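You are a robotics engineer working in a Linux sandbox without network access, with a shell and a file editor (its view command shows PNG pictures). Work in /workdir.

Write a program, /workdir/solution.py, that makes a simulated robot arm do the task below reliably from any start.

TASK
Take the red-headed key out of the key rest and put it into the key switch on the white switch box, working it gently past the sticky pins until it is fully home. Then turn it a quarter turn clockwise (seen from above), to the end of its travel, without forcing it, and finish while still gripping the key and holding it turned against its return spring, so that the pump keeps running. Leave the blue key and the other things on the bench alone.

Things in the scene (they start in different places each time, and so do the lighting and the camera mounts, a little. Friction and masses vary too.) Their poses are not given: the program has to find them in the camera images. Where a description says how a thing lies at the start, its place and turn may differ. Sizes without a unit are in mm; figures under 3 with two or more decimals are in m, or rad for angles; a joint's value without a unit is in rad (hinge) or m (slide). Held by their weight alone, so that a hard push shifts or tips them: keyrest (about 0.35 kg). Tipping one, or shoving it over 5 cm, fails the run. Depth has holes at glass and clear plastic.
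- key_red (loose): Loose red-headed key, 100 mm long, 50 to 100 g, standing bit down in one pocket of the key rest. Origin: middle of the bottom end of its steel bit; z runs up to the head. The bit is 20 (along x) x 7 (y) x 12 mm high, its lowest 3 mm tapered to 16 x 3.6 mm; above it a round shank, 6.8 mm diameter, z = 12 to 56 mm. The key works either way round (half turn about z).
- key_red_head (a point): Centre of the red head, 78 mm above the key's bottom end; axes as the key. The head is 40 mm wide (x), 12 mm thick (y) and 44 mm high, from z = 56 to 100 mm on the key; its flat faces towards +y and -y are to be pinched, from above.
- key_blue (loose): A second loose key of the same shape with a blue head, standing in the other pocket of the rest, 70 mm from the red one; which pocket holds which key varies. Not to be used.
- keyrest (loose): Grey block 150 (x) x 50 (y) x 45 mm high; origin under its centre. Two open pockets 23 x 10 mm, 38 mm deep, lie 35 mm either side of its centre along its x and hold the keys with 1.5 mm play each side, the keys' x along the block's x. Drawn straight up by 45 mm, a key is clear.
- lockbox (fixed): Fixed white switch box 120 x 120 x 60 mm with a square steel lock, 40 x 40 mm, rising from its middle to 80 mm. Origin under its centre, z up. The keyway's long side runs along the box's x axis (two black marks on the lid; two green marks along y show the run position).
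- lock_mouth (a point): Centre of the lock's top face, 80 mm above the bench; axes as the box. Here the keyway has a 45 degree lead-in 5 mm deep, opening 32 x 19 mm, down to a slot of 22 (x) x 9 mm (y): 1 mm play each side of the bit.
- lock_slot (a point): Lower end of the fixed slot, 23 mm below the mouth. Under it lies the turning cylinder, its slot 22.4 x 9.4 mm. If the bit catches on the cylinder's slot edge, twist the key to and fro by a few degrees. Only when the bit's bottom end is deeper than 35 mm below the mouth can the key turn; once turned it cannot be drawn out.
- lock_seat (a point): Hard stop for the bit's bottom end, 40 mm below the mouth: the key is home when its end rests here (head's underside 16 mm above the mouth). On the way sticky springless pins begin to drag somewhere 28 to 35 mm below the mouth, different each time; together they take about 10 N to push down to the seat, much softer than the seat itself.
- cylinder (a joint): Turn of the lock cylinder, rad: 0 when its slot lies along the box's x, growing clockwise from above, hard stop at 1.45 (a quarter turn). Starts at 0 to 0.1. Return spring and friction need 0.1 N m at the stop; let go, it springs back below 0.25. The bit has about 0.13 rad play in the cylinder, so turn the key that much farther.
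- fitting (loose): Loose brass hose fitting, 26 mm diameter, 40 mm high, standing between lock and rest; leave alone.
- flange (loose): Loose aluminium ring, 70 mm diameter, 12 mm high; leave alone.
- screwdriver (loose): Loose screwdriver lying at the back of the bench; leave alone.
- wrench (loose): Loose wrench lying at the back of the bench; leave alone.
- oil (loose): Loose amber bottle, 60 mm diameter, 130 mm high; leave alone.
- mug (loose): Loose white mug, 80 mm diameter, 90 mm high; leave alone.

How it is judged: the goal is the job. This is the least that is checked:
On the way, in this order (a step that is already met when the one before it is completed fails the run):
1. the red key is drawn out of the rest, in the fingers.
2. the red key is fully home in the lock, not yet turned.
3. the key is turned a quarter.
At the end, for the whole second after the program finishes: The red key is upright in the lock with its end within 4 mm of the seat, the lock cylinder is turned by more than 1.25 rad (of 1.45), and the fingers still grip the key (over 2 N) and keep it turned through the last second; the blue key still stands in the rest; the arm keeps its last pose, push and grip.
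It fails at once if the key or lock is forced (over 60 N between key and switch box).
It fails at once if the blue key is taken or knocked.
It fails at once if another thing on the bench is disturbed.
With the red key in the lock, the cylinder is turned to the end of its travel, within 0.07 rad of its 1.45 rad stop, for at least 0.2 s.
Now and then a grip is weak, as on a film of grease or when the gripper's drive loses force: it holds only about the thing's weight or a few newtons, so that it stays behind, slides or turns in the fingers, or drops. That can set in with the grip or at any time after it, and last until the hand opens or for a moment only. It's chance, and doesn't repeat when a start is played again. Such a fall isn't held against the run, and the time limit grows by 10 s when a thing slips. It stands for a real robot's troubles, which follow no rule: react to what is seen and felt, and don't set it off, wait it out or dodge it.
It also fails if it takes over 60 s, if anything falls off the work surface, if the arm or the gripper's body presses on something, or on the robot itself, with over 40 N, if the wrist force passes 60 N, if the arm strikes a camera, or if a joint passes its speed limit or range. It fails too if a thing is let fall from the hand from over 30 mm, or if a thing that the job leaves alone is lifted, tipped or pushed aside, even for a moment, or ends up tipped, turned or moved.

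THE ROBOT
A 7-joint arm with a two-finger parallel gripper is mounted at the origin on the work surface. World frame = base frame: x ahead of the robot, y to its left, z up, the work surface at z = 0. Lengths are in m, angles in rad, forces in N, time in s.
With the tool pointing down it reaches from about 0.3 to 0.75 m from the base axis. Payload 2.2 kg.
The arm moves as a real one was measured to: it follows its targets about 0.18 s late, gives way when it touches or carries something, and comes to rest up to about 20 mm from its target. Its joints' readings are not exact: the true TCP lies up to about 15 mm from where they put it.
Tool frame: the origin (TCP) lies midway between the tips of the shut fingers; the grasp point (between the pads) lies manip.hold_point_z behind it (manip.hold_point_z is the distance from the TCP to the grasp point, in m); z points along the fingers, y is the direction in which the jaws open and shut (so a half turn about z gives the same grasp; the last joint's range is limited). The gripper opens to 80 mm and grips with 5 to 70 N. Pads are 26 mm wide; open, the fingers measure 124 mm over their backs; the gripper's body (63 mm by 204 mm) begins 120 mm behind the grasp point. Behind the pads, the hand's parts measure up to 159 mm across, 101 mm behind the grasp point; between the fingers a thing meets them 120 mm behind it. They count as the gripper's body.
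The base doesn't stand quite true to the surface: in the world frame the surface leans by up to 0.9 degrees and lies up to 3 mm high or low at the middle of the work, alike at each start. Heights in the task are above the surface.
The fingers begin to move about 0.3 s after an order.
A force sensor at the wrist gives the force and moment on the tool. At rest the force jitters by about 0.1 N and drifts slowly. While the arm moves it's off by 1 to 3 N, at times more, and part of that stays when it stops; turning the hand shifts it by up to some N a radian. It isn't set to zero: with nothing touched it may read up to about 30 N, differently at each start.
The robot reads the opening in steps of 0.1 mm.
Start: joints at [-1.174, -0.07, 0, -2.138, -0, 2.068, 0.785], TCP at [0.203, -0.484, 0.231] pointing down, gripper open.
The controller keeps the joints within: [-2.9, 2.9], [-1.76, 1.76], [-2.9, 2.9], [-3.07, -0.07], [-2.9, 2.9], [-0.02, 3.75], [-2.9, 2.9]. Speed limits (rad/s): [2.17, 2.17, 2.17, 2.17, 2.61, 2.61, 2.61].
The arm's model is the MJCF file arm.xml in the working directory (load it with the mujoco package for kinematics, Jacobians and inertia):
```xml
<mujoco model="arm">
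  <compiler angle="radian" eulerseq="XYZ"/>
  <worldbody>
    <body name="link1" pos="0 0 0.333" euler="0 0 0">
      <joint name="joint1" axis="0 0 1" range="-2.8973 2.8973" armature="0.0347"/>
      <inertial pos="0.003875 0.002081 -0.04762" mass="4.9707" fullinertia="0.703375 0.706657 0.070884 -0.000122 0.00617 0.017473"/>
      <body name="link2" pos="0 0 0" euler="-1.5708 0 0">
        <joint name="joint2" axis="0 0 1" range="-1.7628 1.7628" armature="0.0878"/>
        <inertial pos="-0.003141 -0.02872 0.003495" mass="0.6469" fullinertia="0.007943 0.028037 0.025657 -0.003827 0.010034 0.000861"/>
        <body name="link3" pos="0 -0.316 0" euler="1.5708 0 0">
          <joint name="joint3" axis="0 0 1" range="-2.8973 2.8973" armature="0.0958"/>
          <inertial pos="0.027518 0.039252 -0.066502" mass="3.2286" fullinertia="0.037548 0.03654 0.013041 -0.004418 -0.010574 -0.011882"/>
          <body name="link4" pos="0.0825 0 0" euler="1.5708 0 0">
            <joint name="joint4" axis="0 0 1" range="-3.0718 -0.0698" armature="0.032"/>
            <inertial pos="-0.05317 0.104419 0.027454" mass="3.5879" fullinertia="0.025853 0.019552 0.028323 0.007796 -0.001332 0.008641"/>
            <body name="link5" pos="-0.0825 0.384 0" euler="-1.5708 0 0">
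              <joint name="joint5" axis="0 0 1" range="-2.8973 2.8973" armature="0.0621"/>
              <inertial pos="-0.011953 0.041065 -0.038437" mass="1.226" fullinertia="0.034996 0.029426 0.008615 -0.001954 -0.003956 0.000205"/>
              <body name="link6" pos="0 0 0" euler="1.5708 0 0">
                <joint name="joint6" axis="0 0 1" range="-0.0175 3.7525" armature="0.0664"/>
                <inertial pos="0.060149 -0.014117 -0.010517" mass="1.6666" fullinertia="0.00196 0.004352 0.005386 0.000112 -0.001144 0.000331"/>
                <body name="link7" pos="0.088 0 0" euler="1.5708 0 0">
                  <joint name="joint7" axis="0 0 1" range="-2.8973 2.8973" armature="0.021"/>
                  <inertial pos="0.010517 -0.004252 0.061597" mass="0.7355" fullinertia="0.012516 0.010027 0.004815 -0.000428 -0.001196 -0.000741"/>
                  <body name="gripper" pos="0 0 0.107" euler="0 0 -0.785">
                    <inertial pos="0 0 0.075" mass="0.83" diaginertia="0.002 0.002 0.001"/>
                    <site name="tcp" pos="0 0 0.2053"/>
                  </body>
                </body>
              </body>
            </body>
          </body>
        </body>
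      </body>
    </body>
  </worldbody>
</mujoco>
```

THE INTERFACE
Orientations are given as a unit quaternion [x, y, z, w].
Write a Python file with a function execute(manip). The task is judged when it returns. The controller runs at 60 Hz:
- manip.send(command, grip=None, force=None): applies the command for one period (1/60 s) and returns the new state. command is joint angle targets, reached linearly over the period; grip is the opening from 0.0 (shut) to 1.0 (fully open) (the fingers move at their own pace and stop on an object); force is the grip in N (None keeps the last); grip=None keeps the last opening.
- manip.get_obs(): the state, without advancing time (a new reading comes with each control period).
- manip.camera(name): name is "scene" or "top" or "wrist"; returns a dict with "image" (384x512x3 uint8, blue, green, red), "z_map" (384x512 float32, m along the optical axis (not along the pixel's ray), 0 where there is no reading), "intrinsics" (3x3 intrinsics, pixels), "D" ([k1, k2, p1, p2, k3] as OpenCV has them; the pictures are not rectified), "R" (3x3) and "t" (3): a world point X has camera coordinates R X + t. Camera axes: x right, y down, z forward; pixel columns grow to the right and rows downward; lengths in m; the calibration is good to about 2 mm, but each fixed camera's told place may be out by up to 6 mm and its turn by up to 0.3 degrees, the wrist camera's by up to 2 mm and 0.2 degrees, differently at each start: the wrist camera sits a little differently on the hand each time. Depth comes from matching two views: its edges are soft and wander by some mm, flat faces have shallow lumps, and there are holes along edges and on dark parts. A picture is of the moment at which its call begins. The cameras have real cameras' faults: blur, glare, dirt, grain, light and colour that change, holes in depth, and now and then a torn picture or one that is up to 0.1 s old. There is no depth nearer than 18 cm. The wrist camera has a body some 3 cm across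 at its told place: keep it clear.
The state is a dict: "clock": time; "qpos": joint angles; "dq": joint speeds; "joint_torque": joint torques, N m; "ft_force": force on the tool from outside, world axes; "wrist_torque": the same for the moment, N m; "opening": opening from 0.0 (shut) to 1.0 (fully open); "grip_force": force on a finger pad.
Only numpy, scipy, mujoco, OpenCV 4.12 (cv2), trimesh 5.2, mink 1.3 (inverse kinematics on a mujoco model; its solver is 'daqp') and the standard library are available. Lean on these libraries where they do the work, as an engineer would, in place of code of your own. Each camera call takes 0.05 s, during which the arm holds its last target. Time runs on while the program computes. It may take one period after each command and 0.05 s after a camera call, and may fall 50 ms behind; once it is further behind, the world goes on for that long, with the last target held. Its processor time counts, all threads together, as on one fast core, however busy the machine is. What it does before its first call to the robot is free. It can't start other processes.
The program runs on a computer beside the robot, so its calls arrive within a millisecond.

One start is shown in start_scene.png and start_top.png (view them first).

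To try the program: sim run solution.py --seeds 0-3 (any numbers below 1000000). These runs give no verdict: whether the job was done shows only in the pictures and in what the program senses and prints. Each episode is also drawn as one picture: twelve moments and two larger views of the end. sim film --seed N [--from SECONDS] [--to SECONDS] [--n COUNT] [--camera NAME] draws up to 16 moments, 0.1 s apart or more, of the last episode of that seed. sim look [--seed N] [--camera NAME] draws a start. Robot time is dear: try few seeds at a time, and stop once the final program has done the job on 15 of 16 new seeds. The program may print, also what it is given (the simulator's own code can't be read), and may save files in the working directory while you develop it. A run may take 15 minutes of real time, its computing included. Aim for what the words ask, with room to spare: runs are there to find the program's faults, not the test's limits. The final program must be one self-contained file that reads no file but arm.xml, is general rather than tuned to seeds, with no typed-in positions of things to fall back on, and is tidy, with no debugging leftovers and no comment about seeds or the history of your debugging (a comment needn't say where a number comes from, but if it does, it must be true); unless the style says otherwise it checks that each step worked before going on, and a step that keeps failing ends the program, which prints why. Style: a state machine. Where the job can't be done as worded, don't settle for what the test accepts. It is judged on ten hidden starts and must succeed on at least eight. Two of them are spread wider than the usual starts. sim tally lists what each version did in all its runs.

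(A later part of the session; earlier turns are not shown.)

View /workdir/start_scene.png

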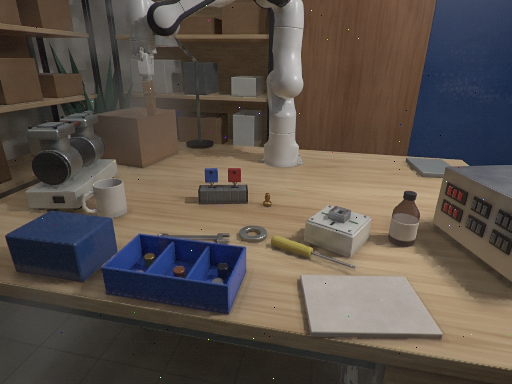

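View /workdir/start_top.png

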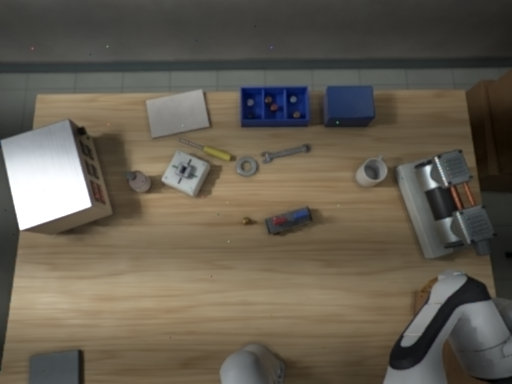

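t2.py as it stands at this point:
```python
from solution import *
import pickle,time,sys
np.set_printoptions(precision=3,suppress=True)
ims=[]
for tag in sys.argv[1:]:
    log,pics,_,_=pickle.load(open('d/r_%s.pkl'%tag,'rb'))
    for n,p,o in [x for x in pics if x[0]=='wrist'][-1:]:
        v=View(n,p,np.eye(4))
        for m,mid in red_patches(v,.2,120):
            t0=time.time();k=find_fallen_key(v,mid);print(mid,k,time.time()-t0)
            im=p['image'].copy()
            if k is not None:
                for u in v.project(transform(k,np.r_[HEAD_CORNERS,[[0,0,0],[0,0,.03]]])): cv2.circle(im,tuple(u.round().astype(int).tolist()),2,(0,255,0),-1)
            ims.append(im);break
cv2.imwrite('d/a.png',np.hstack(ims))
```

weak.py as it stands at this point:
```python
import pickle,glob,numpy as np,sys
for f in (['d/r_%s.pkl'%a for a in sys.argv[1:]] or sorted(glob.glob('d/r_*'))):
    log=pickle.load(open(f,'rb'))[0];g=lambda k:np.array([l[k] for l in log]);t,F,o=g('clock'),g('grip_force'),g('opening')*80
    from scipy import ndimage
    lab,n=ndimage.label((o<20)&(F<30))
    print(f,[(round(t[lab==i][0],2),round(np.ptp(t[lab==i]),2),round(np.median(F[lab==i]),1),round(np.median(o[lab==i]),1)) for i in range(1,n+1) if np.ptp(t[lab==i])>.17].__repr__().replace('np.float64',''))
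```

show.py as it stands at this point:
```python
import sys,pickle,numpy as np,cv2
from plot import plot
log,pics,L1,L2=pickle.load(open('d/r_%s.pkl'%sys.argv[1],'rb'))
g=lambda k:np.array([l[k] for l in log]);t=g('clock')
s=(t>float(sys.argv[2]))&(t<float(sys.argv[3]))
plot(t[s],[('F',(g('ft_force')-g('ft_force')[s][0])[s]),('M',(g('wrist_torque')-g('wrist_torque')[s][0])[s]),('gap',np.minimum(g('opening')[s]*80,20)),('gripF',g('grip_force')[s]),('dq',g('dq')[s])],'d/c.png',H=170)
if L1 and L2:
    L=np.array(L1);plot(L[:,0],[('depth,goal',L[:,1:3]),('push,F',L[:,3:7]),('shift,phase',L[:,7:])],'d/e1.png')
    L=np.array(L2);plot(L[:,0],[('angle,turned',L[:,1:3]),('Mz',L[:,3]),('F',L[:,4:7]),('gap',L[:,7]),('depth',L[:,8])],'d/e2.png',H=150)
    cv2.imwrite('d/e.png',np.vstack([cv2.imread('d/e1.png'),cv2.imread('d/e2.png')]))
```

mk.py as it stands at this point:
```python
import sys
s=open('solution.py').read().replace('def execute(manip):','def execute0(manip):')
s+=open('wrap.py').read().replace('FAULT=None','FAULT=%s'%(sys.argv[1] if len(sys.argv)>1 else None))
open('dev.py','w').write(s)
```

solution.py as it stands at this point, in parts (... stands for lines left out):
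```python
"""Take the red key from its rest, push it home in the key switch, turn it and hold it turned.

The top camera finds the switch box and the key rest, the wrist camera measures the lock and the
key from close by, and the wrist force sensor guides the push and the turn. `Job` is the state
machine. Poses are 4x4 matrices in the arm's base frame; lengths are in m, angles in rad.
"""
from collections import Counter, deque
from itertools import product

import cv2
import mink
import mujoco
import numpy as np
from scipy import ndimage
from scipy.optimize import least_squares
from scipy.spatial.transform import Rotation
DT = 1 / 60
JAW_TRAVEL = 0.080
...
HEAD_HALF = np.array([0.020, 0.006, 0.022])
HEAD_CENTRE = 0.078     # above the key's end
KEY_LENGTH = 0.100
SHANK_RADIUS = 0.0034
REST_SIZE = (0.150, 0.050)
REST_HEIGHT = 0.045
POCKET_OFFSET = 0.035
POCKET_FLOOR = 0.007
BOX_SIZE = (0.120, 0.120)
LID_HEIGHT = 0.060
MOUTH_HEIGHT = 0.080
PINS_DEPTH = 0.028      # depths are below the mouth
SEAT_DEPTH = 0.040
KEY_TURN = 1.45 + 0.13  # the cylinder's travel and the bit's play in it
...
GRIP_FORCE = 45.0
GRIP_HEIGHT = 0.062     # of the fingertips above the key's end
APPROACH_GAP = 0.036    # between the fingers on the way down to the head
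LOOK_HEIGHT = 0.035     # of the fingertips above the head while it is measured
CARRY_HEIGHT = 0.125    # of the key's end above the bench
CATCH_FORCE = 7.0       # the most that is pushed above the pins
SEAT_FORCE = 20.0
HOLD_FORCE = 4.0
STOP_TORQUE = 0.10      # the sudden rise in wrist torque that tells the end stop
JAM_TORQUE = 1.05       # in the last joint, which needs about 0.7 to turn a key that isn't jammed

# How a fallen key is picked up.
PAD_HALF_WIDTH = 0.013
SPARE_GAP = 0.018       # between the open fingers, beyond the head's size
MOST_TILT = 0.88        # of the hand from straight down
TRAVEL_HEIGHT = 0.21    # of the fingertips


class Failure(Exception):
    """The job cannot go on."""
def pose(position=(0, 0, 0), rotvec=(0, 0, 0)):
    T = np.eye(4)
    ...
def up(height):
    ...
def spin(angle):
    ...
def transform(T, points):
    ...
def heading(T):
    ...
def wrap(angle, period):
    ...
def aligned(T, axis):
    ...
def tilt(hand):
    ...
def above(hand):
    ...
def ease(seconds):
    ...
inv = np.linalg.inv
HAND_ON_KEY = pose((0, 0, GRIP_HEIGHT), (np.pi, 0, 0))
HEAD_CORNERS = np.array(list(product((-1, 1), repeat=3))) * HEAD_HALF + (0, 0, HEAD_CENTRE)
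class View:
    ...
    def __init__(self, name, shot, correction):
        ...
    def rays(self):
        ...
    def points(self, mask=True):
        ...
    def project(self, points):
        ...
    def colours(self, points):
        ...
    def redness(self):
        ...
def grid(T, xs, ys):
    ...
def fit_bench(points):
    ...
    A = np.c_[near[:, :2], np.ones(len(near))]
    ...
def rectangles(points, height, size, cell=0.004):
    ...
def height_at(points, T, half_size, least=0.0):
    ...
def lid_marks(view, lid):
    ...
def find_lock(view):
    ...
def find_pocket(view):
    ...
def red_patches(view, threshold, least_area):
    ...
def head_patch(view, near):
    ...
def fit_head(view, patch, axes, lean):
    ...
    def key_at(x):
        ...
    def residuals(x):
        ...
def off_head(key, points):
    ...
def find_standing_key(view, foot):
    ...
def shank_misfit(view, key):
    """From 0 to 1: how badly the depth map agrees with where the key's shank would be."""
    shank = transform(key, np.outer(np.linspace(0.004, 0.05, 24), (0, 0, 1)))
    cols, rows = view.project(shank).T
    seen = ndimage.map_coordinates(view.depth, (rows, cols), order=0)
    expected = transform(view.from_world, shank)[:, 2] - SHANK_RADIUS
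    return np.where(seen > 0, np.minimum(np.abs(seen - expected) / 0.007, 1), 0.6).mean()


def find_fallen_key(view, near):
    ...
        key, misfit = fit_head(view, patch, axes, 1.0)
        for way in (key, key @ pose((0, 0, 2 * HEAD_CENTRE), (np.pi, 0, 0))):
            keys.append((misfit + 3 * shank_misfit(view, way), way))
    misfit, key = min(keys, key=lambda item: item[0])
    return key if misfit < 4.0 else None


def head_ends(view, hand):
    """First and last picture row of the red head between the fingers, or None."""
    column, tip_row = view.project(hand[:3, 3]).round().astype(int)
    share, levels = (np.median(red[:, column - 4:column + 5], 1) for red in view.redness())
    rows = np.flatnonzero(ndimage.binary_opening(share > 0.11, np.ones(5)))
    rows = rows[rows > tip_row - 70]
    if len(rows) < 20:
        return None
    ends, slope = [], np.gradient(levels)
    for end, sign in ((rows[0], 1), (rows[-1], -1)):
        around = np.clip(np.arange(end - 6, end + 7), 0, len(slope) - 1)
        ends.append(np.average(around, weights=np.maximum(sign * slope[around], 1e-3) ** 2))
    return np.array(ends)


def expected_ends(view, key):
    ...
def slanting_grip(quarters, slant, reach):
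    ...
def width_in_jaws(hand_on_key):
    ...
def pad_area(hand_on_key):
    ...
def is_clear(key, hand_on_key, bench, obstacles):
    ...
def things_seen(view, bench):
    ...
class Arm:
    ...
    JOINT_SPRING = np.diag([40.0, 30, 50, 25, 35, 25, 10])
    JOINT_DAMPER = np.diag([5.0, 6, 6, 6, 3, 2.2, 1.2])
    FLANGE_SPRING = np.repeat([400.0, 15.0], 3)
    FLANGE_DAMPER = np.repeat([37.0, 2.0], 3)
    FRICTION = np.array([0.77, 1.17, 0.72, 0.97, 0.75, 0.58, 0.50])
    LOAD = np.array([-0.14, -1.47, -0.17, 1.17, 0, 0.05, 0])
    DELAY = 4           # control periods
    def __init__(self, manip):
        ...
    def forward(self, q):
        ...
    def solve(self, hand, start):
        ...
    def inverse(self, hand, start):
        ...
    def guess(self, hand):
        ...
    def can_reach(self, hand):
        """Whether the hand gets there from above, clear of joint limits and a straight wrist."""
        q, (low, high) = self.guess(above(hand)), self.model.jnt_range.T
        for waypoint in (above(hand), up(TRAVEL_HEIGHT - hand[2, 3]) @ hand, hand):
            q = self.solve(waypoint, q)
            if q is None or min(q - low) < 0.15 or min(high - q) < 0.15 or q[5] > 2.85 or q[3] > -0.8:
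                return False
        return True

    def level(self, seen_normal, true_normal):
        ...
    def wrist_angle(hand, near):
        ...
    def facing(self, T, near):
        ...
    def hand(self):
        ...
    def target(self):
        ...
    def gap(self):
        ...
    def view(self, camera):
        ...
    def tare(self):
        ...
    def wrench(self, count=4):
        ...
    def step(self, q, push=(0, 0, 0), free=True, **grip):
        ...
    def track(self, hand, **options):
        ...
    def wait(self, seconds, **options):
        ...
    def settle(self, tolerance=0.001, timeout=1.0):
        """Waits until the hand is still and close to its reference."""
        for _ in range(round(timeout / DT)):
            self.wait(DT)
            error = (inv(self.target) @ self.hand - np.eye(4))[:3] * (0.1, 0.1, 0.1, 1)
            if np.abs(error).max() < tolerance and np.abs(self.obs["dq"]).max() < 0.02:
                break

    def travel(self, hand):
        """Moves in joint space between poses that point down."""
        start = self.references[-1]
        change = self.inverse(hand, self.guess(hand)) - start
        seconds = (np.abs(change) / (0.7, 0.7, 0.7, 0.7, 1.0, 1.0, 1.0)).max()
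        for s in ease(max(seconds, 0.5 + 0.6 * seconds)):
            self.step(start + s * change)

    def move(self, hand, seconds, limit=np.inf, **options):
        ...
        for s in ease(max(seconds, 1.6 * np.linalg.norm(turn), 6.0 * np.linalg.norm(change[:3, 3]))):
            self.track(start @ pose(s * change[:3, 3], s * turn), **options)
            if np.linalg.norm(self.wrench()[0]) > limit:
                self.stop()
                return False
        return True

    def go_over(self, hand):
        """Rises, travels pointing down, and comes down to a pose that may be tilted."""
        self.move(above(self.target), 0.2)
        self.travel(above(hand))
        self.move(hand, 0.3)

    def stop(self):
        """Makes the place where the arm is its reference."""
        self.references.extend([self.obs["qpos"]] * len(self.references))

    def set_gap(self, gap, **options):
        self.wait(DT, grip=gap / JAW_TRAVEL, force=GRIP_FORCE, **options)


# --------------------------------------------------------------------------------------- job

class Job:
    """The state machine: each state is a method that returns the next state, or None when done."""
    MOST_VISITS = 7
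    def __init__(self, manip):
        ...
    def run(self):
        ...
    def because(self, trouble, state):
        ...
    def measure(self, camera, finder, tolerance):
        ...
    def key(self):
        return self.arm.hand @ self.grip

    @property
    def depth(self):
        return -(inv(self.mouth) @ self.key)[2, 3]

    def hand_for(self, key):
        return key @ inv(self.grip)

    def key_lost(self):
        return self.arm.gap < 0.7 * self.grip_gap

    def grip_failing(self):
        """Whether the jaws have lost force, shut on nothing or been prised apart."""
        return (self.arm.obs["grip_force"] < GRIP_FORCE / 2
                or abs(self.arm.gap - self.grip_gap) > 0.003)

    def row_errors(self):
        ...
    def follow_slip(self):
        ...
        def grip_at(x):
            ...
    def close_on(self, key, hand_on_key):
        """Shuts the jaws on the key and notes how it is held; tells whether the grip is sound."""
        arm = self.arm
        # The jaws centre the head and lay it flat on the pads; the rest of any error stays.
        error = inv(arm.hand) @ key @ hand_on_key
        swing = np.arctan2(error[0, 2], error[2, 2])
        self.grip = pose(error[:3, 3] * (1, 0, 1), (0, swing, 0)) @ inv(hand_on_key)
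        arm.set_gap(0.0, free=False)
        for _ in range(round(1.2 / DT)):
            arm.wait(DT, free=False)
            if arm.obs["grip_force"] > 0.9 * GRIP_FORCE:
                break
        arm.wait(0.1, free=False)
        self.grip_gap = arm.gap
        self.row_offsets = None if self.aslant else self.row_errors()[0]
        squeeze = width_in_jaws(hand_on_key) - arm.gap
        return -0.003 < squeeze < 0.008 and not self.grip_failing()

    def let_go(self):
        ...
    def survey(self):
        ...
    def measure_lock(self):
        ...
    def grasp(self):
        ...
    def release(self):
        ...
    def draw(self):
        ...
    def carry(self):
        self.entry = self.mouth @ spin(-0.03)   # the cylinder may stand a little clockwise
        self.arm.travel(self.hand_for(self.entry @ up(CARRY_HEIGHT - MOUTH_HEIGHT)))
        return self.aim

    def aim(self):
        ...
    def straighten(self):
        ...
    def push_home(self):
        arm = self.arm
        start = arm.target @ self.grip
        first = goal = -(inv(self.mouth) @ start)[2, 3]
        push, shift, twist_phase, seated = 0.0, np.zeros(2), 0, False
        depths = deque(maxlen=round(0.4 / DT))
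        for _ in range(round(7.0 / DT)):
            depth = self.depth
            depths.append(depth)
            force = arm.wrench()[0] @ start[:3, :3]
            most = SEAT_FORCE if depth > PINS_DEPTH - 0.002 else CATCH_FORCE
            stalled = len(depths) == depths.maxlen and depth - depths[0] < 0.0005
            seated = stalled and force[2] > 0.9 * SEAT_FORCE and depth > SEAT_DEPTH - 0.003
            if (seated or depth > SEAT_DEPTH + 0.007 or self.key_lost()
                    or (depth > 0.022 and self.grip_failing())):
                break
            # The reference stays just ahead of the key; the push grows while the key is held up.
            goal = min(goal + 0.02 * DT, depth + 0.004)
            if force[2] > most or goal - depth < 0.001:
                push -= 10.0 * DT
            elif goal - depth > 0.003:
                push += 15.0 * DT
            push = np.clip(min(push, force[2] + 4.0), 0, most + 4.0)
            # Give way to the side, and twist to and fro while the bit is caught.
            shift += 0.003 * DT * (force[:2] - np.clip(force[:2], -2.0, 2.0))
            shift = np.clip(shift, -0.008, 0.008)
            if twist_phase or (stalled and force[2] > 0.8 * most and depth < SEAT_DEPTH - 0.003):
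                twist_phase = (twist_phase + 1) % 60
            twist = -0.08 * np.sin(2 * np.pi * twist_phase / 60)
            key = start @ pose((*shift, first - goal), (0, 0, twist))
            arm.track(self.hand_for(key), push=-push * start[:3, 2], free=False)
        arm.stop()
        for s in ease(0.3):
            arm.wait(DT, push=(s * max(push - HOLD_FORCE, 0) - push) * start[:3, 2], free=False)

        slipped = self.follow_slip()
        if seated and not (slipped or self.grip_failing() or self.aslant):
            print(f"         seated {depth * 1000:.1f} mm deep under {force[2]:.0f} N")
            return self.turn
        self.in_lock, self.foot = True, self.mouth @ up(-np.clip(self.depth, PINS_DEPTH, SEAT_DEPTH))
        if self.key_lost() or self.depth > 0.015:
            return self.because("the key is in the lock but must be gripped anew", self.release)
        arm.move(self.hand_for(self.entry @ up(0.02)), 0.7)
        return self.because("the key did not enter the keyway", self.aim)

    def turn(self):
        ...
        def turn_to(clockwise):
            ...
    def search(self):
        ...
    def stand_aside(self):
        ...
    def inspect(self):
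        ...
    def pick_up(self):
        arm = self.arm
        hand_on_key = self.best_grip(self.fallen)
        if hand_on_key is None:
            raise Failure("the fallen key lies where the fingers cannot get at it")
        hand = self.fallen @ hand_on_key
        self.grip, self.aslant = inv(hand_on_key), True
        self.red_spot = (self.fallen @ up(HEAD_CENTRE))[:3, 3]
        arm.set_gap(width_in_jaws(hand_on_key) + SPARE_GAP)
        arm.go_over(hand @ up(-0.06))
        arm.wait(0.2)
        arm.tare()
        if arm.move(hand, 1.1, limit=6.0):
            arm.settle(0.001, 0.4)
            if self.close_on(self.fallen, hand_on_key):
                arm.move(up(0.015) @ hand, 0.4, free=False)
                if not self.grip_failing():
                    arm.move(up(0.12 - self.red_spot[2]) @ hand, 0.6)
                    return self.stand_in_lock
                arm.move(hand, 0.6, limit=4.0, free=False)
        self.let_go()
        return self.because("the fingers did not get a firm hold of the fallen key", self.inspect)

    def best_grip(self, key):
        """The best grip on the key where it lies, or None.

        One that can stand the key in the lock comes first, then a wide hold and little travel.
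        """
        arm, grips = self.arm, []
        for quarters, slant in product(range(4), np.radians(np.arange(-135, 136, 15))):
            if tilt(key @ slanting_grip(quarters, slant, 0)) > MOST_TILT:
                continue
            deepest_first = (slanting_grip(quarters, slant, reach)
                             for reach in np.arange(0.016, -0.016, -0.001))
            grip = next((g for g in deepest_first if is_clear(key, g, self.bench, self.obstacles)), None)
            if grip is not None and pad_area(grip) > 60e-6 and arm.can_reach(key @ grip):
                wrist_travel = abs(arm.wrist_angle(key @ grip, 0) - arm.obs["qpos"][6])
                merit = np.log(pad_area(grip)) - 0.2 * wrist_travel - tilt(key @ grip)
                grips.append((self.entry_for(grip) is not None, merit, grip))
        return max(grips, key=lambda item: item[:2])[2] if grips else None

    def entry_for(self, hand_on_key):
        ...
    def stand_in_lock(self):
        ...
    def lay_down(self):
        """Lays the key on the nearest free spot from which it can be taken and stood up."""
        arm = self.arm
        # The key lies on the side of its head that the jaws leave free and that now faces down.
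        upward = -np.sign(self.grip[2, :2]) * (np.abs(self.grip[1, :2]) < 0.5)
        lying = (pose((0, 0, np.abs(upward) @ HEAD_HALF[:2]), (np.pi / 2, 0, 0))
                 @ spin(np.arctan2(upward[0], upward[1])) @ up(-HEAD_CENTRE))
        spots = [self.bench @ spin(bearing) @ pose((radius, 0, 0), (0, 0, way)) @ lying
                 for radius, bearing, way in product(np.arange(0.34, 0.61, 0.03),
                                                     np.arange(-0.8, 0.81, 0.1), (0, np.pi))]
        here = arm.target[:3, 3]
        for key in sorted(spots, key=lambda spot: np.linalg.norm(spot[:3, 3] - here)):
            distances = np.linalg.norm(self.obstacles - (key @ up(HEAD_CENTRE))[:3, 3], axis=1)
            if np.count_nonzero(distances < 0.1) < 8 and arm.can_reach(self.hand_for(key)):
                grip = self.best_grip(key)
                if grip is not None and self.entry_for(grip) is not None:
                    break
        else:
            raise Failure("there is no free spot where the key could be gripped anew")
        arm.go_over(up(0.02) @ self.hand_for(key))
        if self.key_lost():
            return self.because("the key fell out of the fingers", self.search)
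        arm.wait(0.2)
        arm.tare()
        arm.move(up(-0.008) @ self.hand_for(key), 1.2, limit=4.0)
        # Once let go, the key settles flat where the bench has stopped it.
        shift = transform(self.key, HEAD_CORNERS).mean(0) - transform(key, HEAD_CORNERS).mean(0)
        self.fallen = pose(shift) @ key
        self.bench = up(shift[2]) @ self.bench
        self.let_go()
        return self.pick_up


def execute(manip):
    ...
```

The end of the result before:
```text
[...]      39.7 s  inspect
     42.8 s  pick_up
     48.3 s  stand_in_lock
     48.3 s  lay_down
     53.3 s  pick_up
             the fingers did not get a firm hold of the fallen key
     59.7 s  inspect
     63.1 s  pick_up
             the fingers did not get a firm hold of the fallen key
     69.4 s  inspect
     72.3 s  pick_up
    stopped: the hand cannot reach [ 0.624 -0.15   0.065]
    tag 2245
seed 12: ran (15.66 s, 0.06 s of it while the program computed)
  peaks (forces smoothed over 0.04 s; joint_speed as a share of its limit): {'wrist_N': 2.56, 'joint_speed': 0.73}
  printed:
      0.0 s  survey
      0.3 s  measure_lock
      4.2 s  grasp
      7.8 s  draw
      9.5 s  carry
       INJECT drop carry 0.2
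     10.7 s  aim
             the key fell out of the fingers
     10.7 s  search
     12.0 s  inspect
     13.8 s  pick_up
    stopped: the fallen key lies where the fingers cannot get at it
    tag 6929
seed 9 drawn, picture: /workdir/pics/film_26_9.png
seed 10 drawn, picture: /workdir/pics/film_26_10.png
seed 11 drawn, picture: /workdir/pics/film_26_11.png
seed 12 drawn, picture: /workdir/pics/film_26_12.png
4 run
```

```bash
cd /workdir; python t2.py 1885 8512 6929; python weak.py 8512 2245; python show.py 2245 12 78
```

View /workdir/d/a.png

View /workdir/d/c.png

View /workdir/pics/film_26_11.png

```text
[0.53  0.092 0.077] [[-0.088 -0.176  0.98   0.458]
 [-0.667  0.741  0.073  0.086]
 [-0.74  -0.648 -0.183  0.083]
 [ 0.     0.     0.     1.   ]] 0.09605908393859863
[ 0.572 -0.015  0.051] [[ 0.186  0.931  0.313  0.549]
 [-0.163  0.343 -0.925  0.055]
 [-0.969  0.121  0.216  0.015]
 [ 0.     0.     0.     1.   ]] 0.09044218063354492
[0.606 0.18  0.02 ] [[-0.903 -0.033  0.427  0.573]
 [ 0.427  0.022  0.904  0.11 ]
 [-0.039  0.999 -0.006  0.015]
 [ 0.     0.     0.     1.   ]] 0.07417917251586914
d/r_8512.pkl [((8.98), (2.03), (18.2), (11.1)), ((15.5), (2.03), (9.0), (11.5)), ((24.27), (1.58), (0.0), (1.4))]
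d/r_2245.pkl [((9.37), (1.72), (0.0), (0.9)), ((18.63), (1.28), (0.0), (0.4)), ((38.43), (0.55), (0.1), (6.4)), ((58.49), (0.55), (2.1), (5.7))]
```

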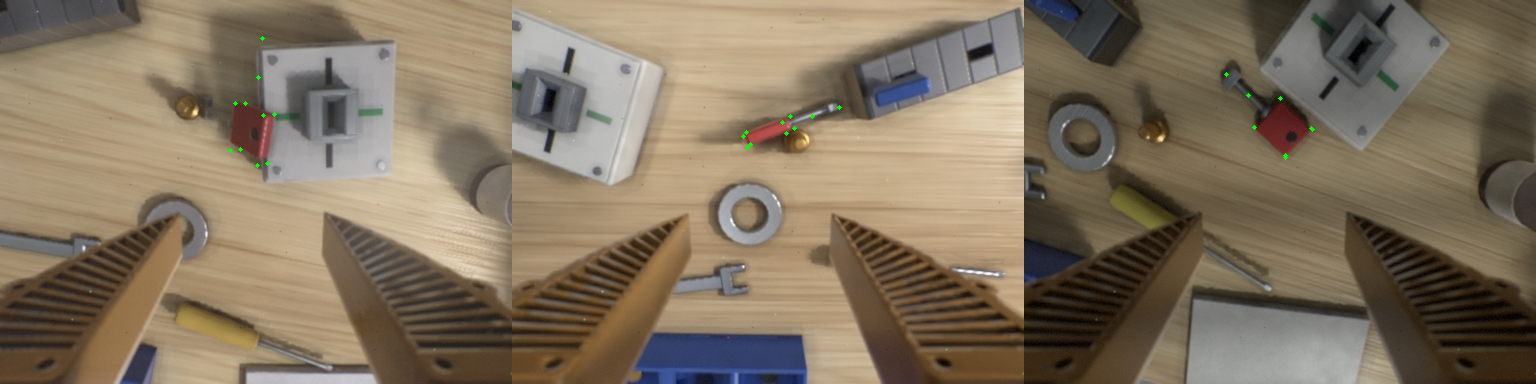

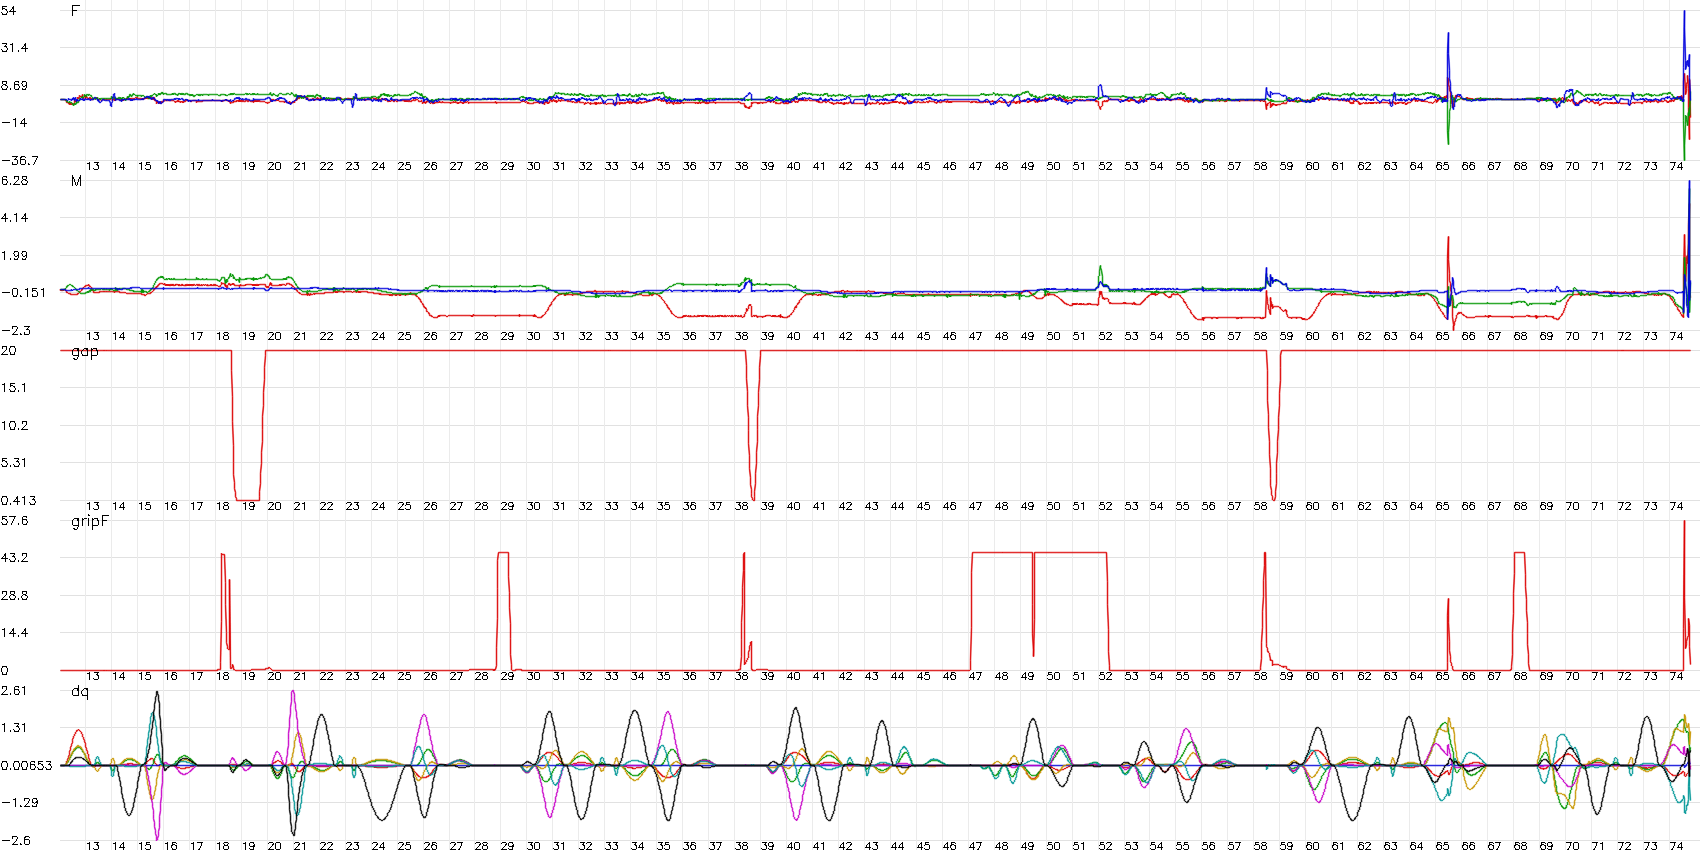

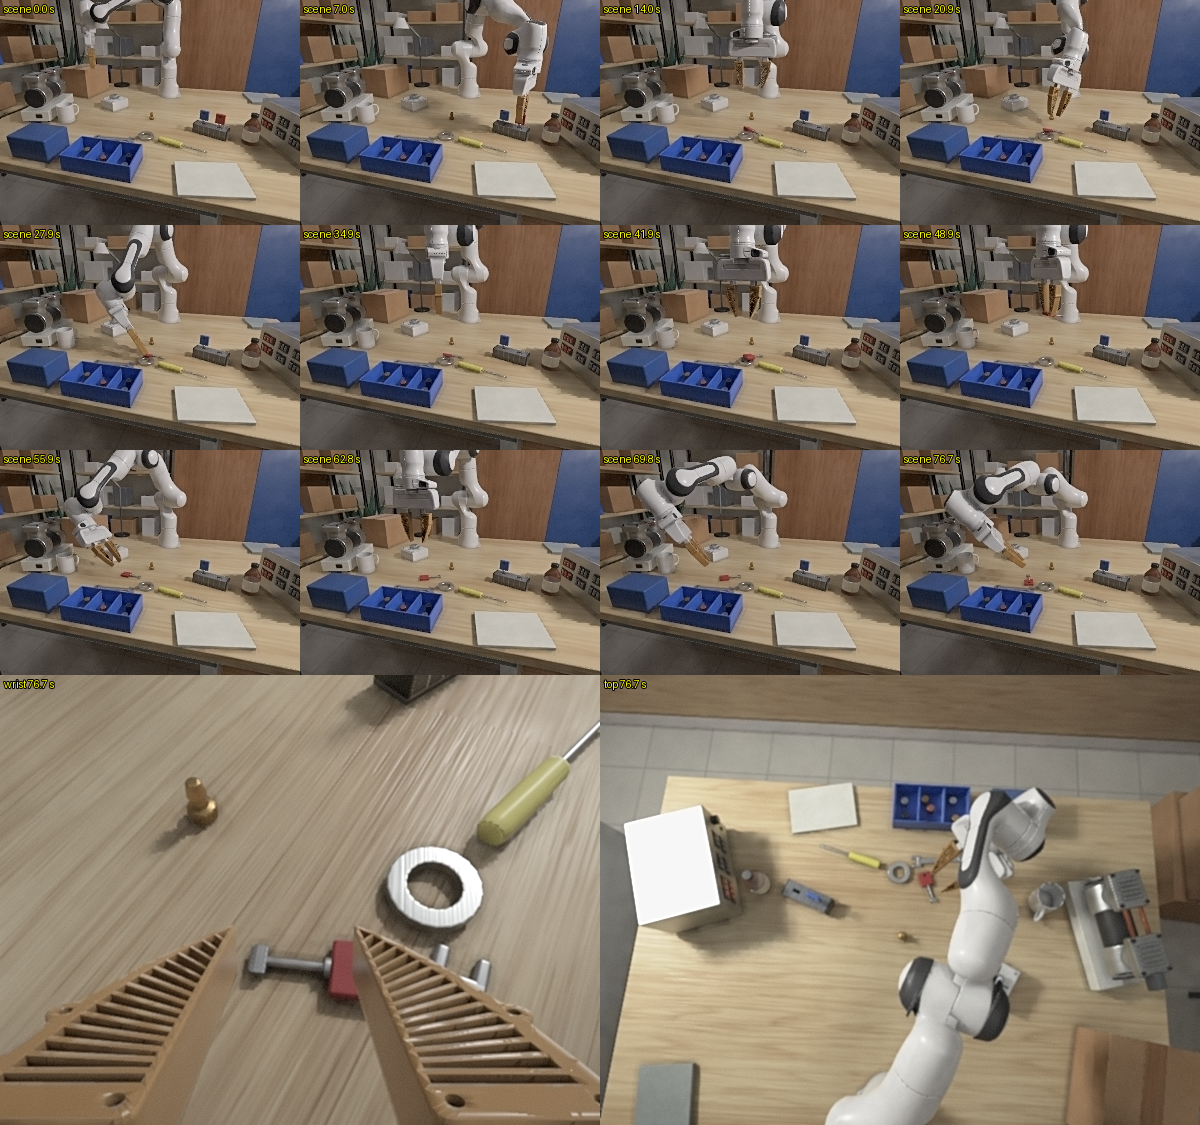

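```bash
cd /workdir; python - <<'E'
s=open('solution.py').read()
def R(a,b,n=1):
    global s
    assert s.count(a)==n,(s.count(a),a)
    s=s.replace(a,b)
def between(a,b,new):
    global s
    i=s.index(a);j=s.index(b,i) if b else len(s);s=s[:i]+new+s[j:]
R("PAD_HALF_WIDTH = 0.013\n","PINCH_FORCE = 15.0      # more would squeeze the head out of the fingertips\nPAD_HALF_WIDTH = 0.013\n")
R('''    return np.where(seen > 0, np.minimum(np.abs(seen - expected) / 0.007, 1), 0.6).mean()
''','''    hidden = seen < expected - 0.007
    return np.where(hidden, 0.5, np.minimum(np.abs(seen - expected) / 0.007, 1)).mean()
''')
between("    def travel(self","    def go_over",'''    def travel(self, hand, inward=0.0):
        """Moves in joint space between poses that point down, bowing `inward` towards the base."""
        start = self.references[-1]
        change = self.inverse(hand, self.guess(hand)) - start
        middle = self.forward(start + change / 2)
        radius = np.hypot(*middle[:2, 3])
        middle[:2, 3] *= 1 - np.clip(radius - 0.34, 0, inward) / radius
        bow = 4 * (self.inverse(middle, start + change / 2) - start - change / 2)
        seconds = (np.hypot(change, bow / 2) / (0.7, 0.7, 0.7, 0.7, 1.0, 1.0, 1.0)).max()
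        for s in ease(max(seconds, 0.5 + 0.6 * seconds)):
            self.step(start + s * change + s * (1 - s) * bow)

    def move(self, hand, seconds, limit=np.inf, **options):
        """Moves in a straight line; stops and returns False if the force passes the limit."""
        start, path = self.target, [self.references[-1]]
        change = inv(start) @ hand
        turn = Rotation.from_matrix(change[:3, :3]).as_rotvec()

        def waypoint(s):
            return start @ pose(s * change[:3, 3], s * turn)

        for s in np.arange(1, 7) / 6:
            path.append(self.inverse(waypoint(s), path[-1]))
        needed = (6 * np.abs(np.diff(path, axis=0)) / (0.45, 0.45, 0.45, 0.45, 0.8, 0.8, 0.8)).max()
        for s in ease(max(seconds, needed, np.sqrt(needed))):
            self.track(waypoint(s), **options)
            if np.linalg.norm(self.wrench()[0]) > limit:
                self.stop()
                return False
        return True

''')
R("q[5] > 2.85 or q[3] > -0.8","q[5] > 2.85 or q[3] > -1.1")
R('''    def set_gap(self, gap, **options):
        self.wait(DT, grip=gap / JAW_TRAVEL, force=GRIP_FORCE, **options)
''','''    def set_gap(self, gap, force=GRIP_FORCE, **options):
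        self.wait(DT, grip=gap / JAW_TRAVEL, force=force, **options)
''')
R('''    def hand_for(self, key):''','''    @property
    def grip_force(self):
        return PINCH_FORCE if self.aslant else GRIP_FORCE

    def hand_for(self, key):''')
R('< GRIP_FORCE / 2','< self.grip_force / 2')
R('> 0.9 * GRIP_FORCE','> 0.9 * self.grip_force')
R("arm.set_gap(0.0, free=False)","arm.set_gap(0.0, self.grip_force, free=False)")
R('''        self.arm.travel(self.hand_for(self.entry @ up(CARRY_HEIGHT - MOUTH_HEIGHT)))
''','''        # The way bows round what stands between rest and lock, which a falling key would hit.
        self.arm.travel(self.hand_for(self.entry @ up(CARRY_HEIGHT - MOUTH_HEIGHT)), inward=0.12)
''')
R('''                    or (depth > 0.022 and self.grip_failing())):''','''                    or (depth > 0.022 and (self.aslant or self.grip_failing()))):''')
R("if seated and not (slipped or self.grip_failing() or self.aslant):","if seated and not (slipped or self.grip_failing()):")
R('''        arm.go_over(hand @ up(-0.06))
        arm.wait(0.2)
        arm.tare()
''','''        arm.go_over(hand @ up(-0.06))
        arm.settle(0.003)
        # Tilting the hand changes the joints' errors, so the head is located once more from here.
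        key = self.measure("wrist", lambda view: refind_key(view, self.fallen), 0.003)
        if key is not None:
            self.fallen = pose(transform(key, HEAD_CORNERS).mean(0) - self.red_spot) @ self.fallen
            hand = self.fallen @ hand_on_key
        arm.wait(0.1)
        arm.tare()
''')
R('''def head_ends(view, hand):''','''def refind_key(view, key):
    """Pose of the red key that lies about at this pose, or None."""
    patch = head_patch(view, (key @ up(HEAD_CENTRE))[:3, 3])
    if patch is None:
        return None
    key, misfit = fit_head(view, patch, key[:3, :3], 0.01)
    return key if misfit < 2.0 else None


def head_ends(view, hand):''')
R('''                grips.append((self.entry_for(grip) is not None, merit, grip))
''','''                can_stand = self.entry_for(grip) is not None
                if can_stand or quarters % 2:       # only a key held by its sides can be laid flat
                    grips.append((can_stand, merit, grip))
''')
between("        # The key lies on the side","        spots =",'''        face_up = -np.sign(self.grip[2, 1])
        lying = pose((0, 0, HEAD_HALF[1]), (face_up * np.pi / 2, 0, 0)) @ up(-HEAD_CENTRE)
''')
R('''        for key in sorted(spots, key=lambda spot: np.linalg.norm(spot[:3, 3] - here)):
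            distances = np.linalg.norm(self.obstacles - (key @ up(HEAD_CENTRE))[:3, 3], axis=1)
            if np.count_nonzero(distances < 0.1) < 8 and arm.can_reach(self.hand_for(key)):
                grip = self.best_grip(key)
                if grip is not None and self.entry_for(grip) is not None:
                    break
        else:
''','''        spots.sort(key=lambda spot: np.linalg.norm(spot[:3, 3] - here))
        free = (spot for spot in spots
                if np.count_nonzero(off_head(spot, self.obstacles) < 0.07) < 8
                and arm.can_reach(self.hand_for(spot)))
        for key in islice(free, 20):
            grip = self.best_grip(key)
            if grip is not None and self.entry_for(grip) is not None:
                break
        else:
''')
R("from itertools import product","from itertools import islice, product")
R("np.arange(0.34, 0.61, 0.03)","np.arange(0.34, 0.53, 0.03)")
R('''        squeeze = width_in_jaws(hand_on_key) - arm.gap
''','''        squeeze = width_in_jaws(hand_on_key) - arm.gap
        print("DBG squeeze", squeeze, arm.obs["grip_force"], arm.wrench()[0])
''')
open('solution.py','w').write(s)
E
python t2.py 1885; python - <<'E'
import pickle,glob,numpy as np
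from scipy import ndimage
for f in sorted(glob.glob('/workdir/d/r_*')):
    log=pickle.load(open(f,'rb'))[0];g=lambda k:np.array([l[k] for l in log]);t,F,o=g('clock'),g('grip_force'),g('opening')*80
    lab,n=ndimage.label(F>40);e=[t[lab==i][[0,-1]].round(2).tolist() for i in range(1,n+1)];print(f[-8:],e)
E
python mk.py "[('drop','carry',0.25,0.4)]"; sim run dev.py --seeds 9-12
```

```text
[0.53  0.092 0.077] [[-0.98   0.183  0.084  0.526]
 [-0.093 -0.782  0.617  0.043]
 [ 0.179  0.596  0.783  0.006]
 [ 0.     0.     0.     1.   ]] 0.10133910179138184
1885.pkl [[8.27, 10.7]]
2245.pkl [[6.92, 9.35], [18.25, 18.37], [28.88, 29.28], [38.35, 38.37], [47.15, 49.46], [49.56, 52.34], [58.39, 58.46], [68.04, 68.44], [74.58, 74.58]]
_247.pkl [[8.2, 8.45], [15.02, 15.12], [21.87, 32.15], [36.93, 43.47]]
_253.pkl [[6.97, 19.52]]
2899.pkl [[6.27, 8.7]]
_595.pkl [[6.9, 18.73]]
6074.pkl [[9.12, 21.9]]
6553.pkl [[7.93, 19.85]]
6929.pkl [[7.63, 10.08]]
7202.pkl [[8.83, 8.93], [15.65, 27.8]]
7410.pkl [[8.98, 10.67], [15.45, 15.55], [21.77, 23.45], [28.23, 29.92], [34.7, 36.38]]
8003.pkl [[7.0, 19.12]]
8512.pkl [[8.77, 8.87], [15.28, 15.38], [21.8, 24.25], [32.87, 34.0]]
seed 9: ran (55.98 s, 0.12 s of it while the program computed)
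  peaks (forces smoothed over 0.04 s; joint_speed as a share of its limit): {'wrist_N': 18.99, 'joint_speed': 0.73}
  printed:
      0.0 s  survey
      0.3 s  measure_lock
      4.8 s  grasp
    DBG squeeze 0.0020780124223602533 44.99744854867458 [-0.2081279  -0.10413906 -0.07115186]
      8.4 s  draw
     10.2 s  carry
       INJECT drop carry 0.25
     11.4 s  aim
             the key fell out of the fingers
     11.4 s  search
     12.7 s  inspect
     14.2 s  pick_up
    DBG squeeze 0.002379130434782606 14.980715811252594 [ 0.4521093  -0.06815676 -0.50658438]
     21.4 s  stand_in_lock
     21.4 s  lay_down
     26.8 s  pick_up
    DBG squeeze 0.002999254658385103 14.996117037080694 [-0.03656885  0.18046315 -0.32261011]
     34.3 s  stand_in_lock
     38.0 s  aim
     38.8 s  push_home
             the key is in the lock but must be gripped anew
     40.6 s  release
     41.9 s  grasp
    DBG squeeze 0.001974658385093175 44.87979903817177 [-0.30537937 -0.25022031 -0.20764492]
     47.8 s  straighten
     48.4 s  push_home
             seated 40.7 mm deep under 18 N
     50.1 s  turn
             turned 1.65 rad, 0.15 N m against the stop
    done: the key is home, turned and held
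    tag 1885
seed 10: ran (49.87 s, 0.05 s of it while the program computed)
  peaks (forces smoothed over 0.04 s; joint_speed as a share of its limit): {'wrist_N': 19.22, 'joint_speed': 0.74}
  printed:
      0.0 s  survey
      0.3 s  measure_lock
      5.3 s  grasp
    DBG squeeze 0.0020780124223602533 44.98438233505066 [ 0.7148721   0.36812688 -0.50503863]
      8.9 s  draw
     10.7 s  carry
       INJECT drop carry 0.25
     12.3 s  aim
             the key fell out of the fingers
     12.3 s  search
     13.6 s  inspect
     15.2 s  pick_up
    DBG squeeze 0.002895900621118011 14.970925794623327 [0.50944761 0.30299673 0.19185191]
     21.9 s  stand_in_lock
     25.9 s  aim
     26.6 s  push_home
             the key is in the lock but must be gripped anew
     28.2 s  release
     29.5 s  grasp
    DBG squeeze 0.0013545341614906899 25.05740135908127 [-0.49207227  0.16020704  0.23999596]
     35.5 s  straighten
     36.1 s  push_home
             the key is in the lock but must be gripped anew
     36.4 s  release
     37.7 s  grasp
    DBG squeeze 0.0020780124223602533 44.828615049460794 [-0.43509356 -0.60689068  0.09226204]
     41.3 s  straighten
     41.9 s  push_home
             seated 40.9 mm deep under 18 N
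     43.8 s  turn
             turned 1.67 rad, 0.14 N m against the stop
    done: the key is home, turned and held
    tag 8512
seed 11: ran (56.73 s, 0.84 s of it while the program computed)
  peaks (forces smoothed over 0.04 s; joint_speed as a share of its limit): {'wrist_N': 21.65, 'joint_speed': 0.73}
  printed:
      0.0 s  survey
      0.3 s  measure_lock
      3.5 s  grasp
    DBG squeeze 0.0020780124223602533 44.97849222354013 [-0.34885326  0.62254021  0.08412668]
      7.1 s  draw
      8.8 s  carry
       INJECT drop carry 0.25
     10.6 s  aim
             the key fell out of the fingers
     10.6 s  search
     11.8 s  inspect
     13.7 s  pick_up
    DBG squeeze 0.0022757763975155207 14.997423067688942 [ 0.22396564 -0.30457413 -0.51565849]
     19.6 s  stand_in_lock
     19.6 s  lay_down
     26.1 s  pick_up
    DBG squeeze 0.0026891925465838476 14.99699592590332 [ 0.74739261 -0.19365551  0.13151286]
     33.9 s  stand_in_lock
     37.9 s  aim
     38.6 s  push_home
             the key is in the lock but must be gripped anew
     41.3 s  release
     42.5 s  grasp
    DBG squeeze 0.001974658385093175 44.95272797985031 [-0.4655694  -2.38120395 -0.67890186]
     48.5 s  straighten
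     49.0 s  push_home
             seated 40.6 mm deep under 21 N
     50.8 s  turn
             turned 1.64 rad, 0.17 N m against the stop
    done: the key is home, turned and held
    tag 2245
seed 12: ran (44.91 s, 0.17 s of it while the program computed)
  peaks (forces smoothed over 0.04 s; joint_speed as a share of its limit): {'wrist_N': 19.38, 'joint_speed': 0.74}
  printed:
      0.0 s  survey
      0.3 s  measure_lock
      4.2 s  grasp
    DBG squeeze 0.0020780124223602533 44.998606368899345 [ 0.17491655 -0.13611471 -0.20082006]
      7.8 s  draw
      9.5 s  carry
       INJECT drop carry 0.25
     10.8 s  aim
             the key fell out of the fingers
     10.8 s  search
     12.0 s  inspect
     13.9 s  pick_up
    DBG squeeze 0.002895900621118011 14.997723698616028 [0.40012409 0.16433443 0.11761485]
     21.3 s  stand_in_lock
     25.6 s  aim
     26.8 s  push_home
             the key is in the lock but must be gripped anew
     28.6 s  release
     29.8 s  grasp
    DBG squeeze 0.001974658385093175 44.916544407606125 [ 1.68953076  2.24076515 -2.24958817]
     36.4 s  straighten
     37.0 s  push_home
             seated 41.0 mm deep under 18 N
     39.0 s  turn
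             turned 1.65 rad, 0.16 N m against the stop
    done: the key is home, turned and held
    tag 6929
seed 9 drawn, picture: /workdir/pics/film_30_9.png
seed 10 drawn, picture: /workdir/pics/film_30_10.png
seed 11 drawn, picture: /workdir/pics/film_30_11.png
seed 12 drawn, picture: /workdir/pics/film_30_12.png
4 run
```

View /workdir/pics/film_30_11.png

```bash
cd /workdir; sed -i '/DBG/d' solution.py; i=20; for f in "('drop','draw',0.75,0.4)" "('drop','aim',0.5,0.4)" "('weak','push_home',0.3,9)" "('weak','turn',1.0,9)" "('drop','push_home',0.1,0.4)"; do python mk.py "[$f]"; cp dev.py dev$i.py; sim run dev$i.py --seeds $i; rm dev$i.py; i=$((i+1)); done
```

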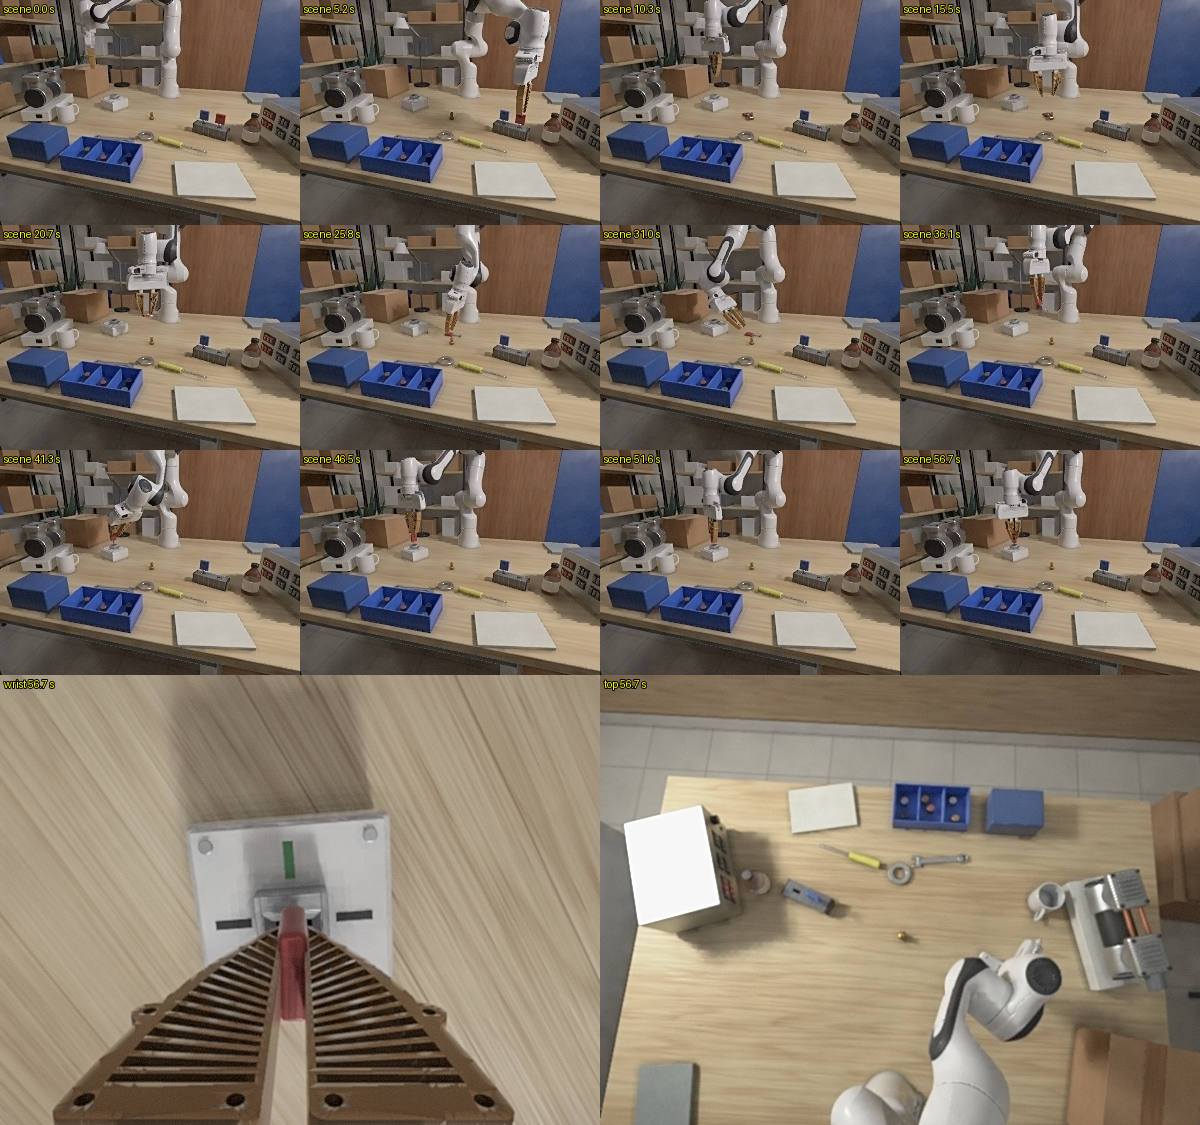

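```text
seed 20: ran (31.3 s, 0.05 s of it while the program computed)
  peaks (forces smoothed over 0.04 s; joint_speed as a share of its limit): {'wrist_N': 20.94, 'joint_speed': 0.73}
  printed:
      0.0 s  survey
      0.3 s  measure_lock
      4.7 s  grasp
      8.3 s  draw
       INJECT drop draw 0.75
             the key fell out of the fingers
     10.0 s  search
     11.3 s  inspect
     12.9 s  grasp
     17.5 s  draw
     19.2 s  carry
     20.7 s  aim
     22.0 s  push_home
             seated 41.2 mm deep under 21 N
     25.5 s  turn
             turned 1.64 rad, 0.18 N m against the stop
    done: the key is home, turned and held
    tag 2639
seed 20 drawn, picture: /workdir/pics/film_31_20.png
1 run
seed 21: ran (28.3 s)
  peaks (forces smoothed over 0.04 s; joint_speed as a share of its limit): {'wrist_N': 20.12, 'joint_speed': 0.73}
  printed:
      0.0 s  survey
      0.3 s  measure_lock
      6.0 s  grasp
      9.6 s  draw
     11.3 s  carry
     13.7 s  aim
       INJECT drop aim 0.5
     14.9 s  push_home
             the key is in the lock but must be gripped anew
     15.3 s  release
     16.6 s  grasp
     19.9 s  straighten
     20.7 s  push_home
             seated 42.3 mm deep under 20 N
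     22.4 s  turn
             turned 1.65 rad, 0.15 N m against the stop
    done: the key is home, turned and held
    tag 6187
seed 21 drawn, picture: /workdir/pics/film_32_21.png
1 run
seed 22: ran (27.55 s)
  peaks (forces smoothed over 0.04 s; joint_speed as a share of its limit): {'wrist_N': 19.53, 'joint_speed': 0.73}
  printed:
      0.0 s  survey
      0.3 s  measure_lock
      4.5 s  grasp
      8.2 s  draw
      9.9 s  carry
     11.2 s  aim
     12.5 s  push_home
       INJECT weak push_home 0.3
             the key is in the lock but must be gripped anew
     14.3 s  release
     15.6 s  grasp
     19.2 s  straighten
     19.8 s  push_home
             seated 41.3 mm deep under 18 N
     21.7 s  turn
             turned 1.65 rad, 0.13 N m against the stop
    done: the key is home, turned and held
    tag 3283
seed 22 drawn, picture: /workdir/pics/film_33_22.png
1 run
seed 23: ran (33.57 s)
  peaks (forces smoothed over 0.04 s; joint_speed as a share of its limit): {'wrist_N': 20.06, 'joint_speed': 0.73}
  printed:
      0.0 s  survey
      0.3 s  measure_lock
      6.1 s  grasp
      9.7 s  draw
     11.4 s  carry
     13.8 s  aim
     15.1 s  push_home
             seated 41.6 mm deep under 20 N
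     18.8 s  turn
       INJECT weak turn 1.0
             the key is not held at its stop (turned 0.76 rad)
     20.8 s  release
     22.0 s  grasp
     25.6 s  straighten
     26.2 s  push_home
             seated 41.0 mm deep under 18 N
     27.9 s  turn
             turned 1.63 rad, 0.16 N m against the stop
    done: the key is home, turned and held
    tag 5854
seed 23 drawn, picture: /workdir/pics/film_34_23.png
1 run
seed 24: ran (34.13 s)
  peaks (forces smoothed over 0.04 s; joint_speed as a share of its limit): {'wrist_N': 19.31, 'joint_speed': 0.73}
  printed:
      0.0 s  survey
      0.3 s  measure_lock
      4.5 s  grasp
      8.1 s  draw
      9.9 s  carry
     11.3 s  aim
     12.7 s  push_home
       INJECT drop push_home 0.1
             the key slid 68 mm and swung 0.14 rad
             the key is in the lock but must be gripped anew
     20.0 s  release
     21.3 s  grasp
     25.7 s  straighten
     26.8 s  push_home
             seated 39.4 mm deep under 18 N
     28.3 s  turn
             turned 1.65 rad, 0.15 N m against the stop
    done: the key is home, turned and held
    tag 3359
seed 24 drawn, picture: /workdir/pics/film_35_24.png
1 run
```

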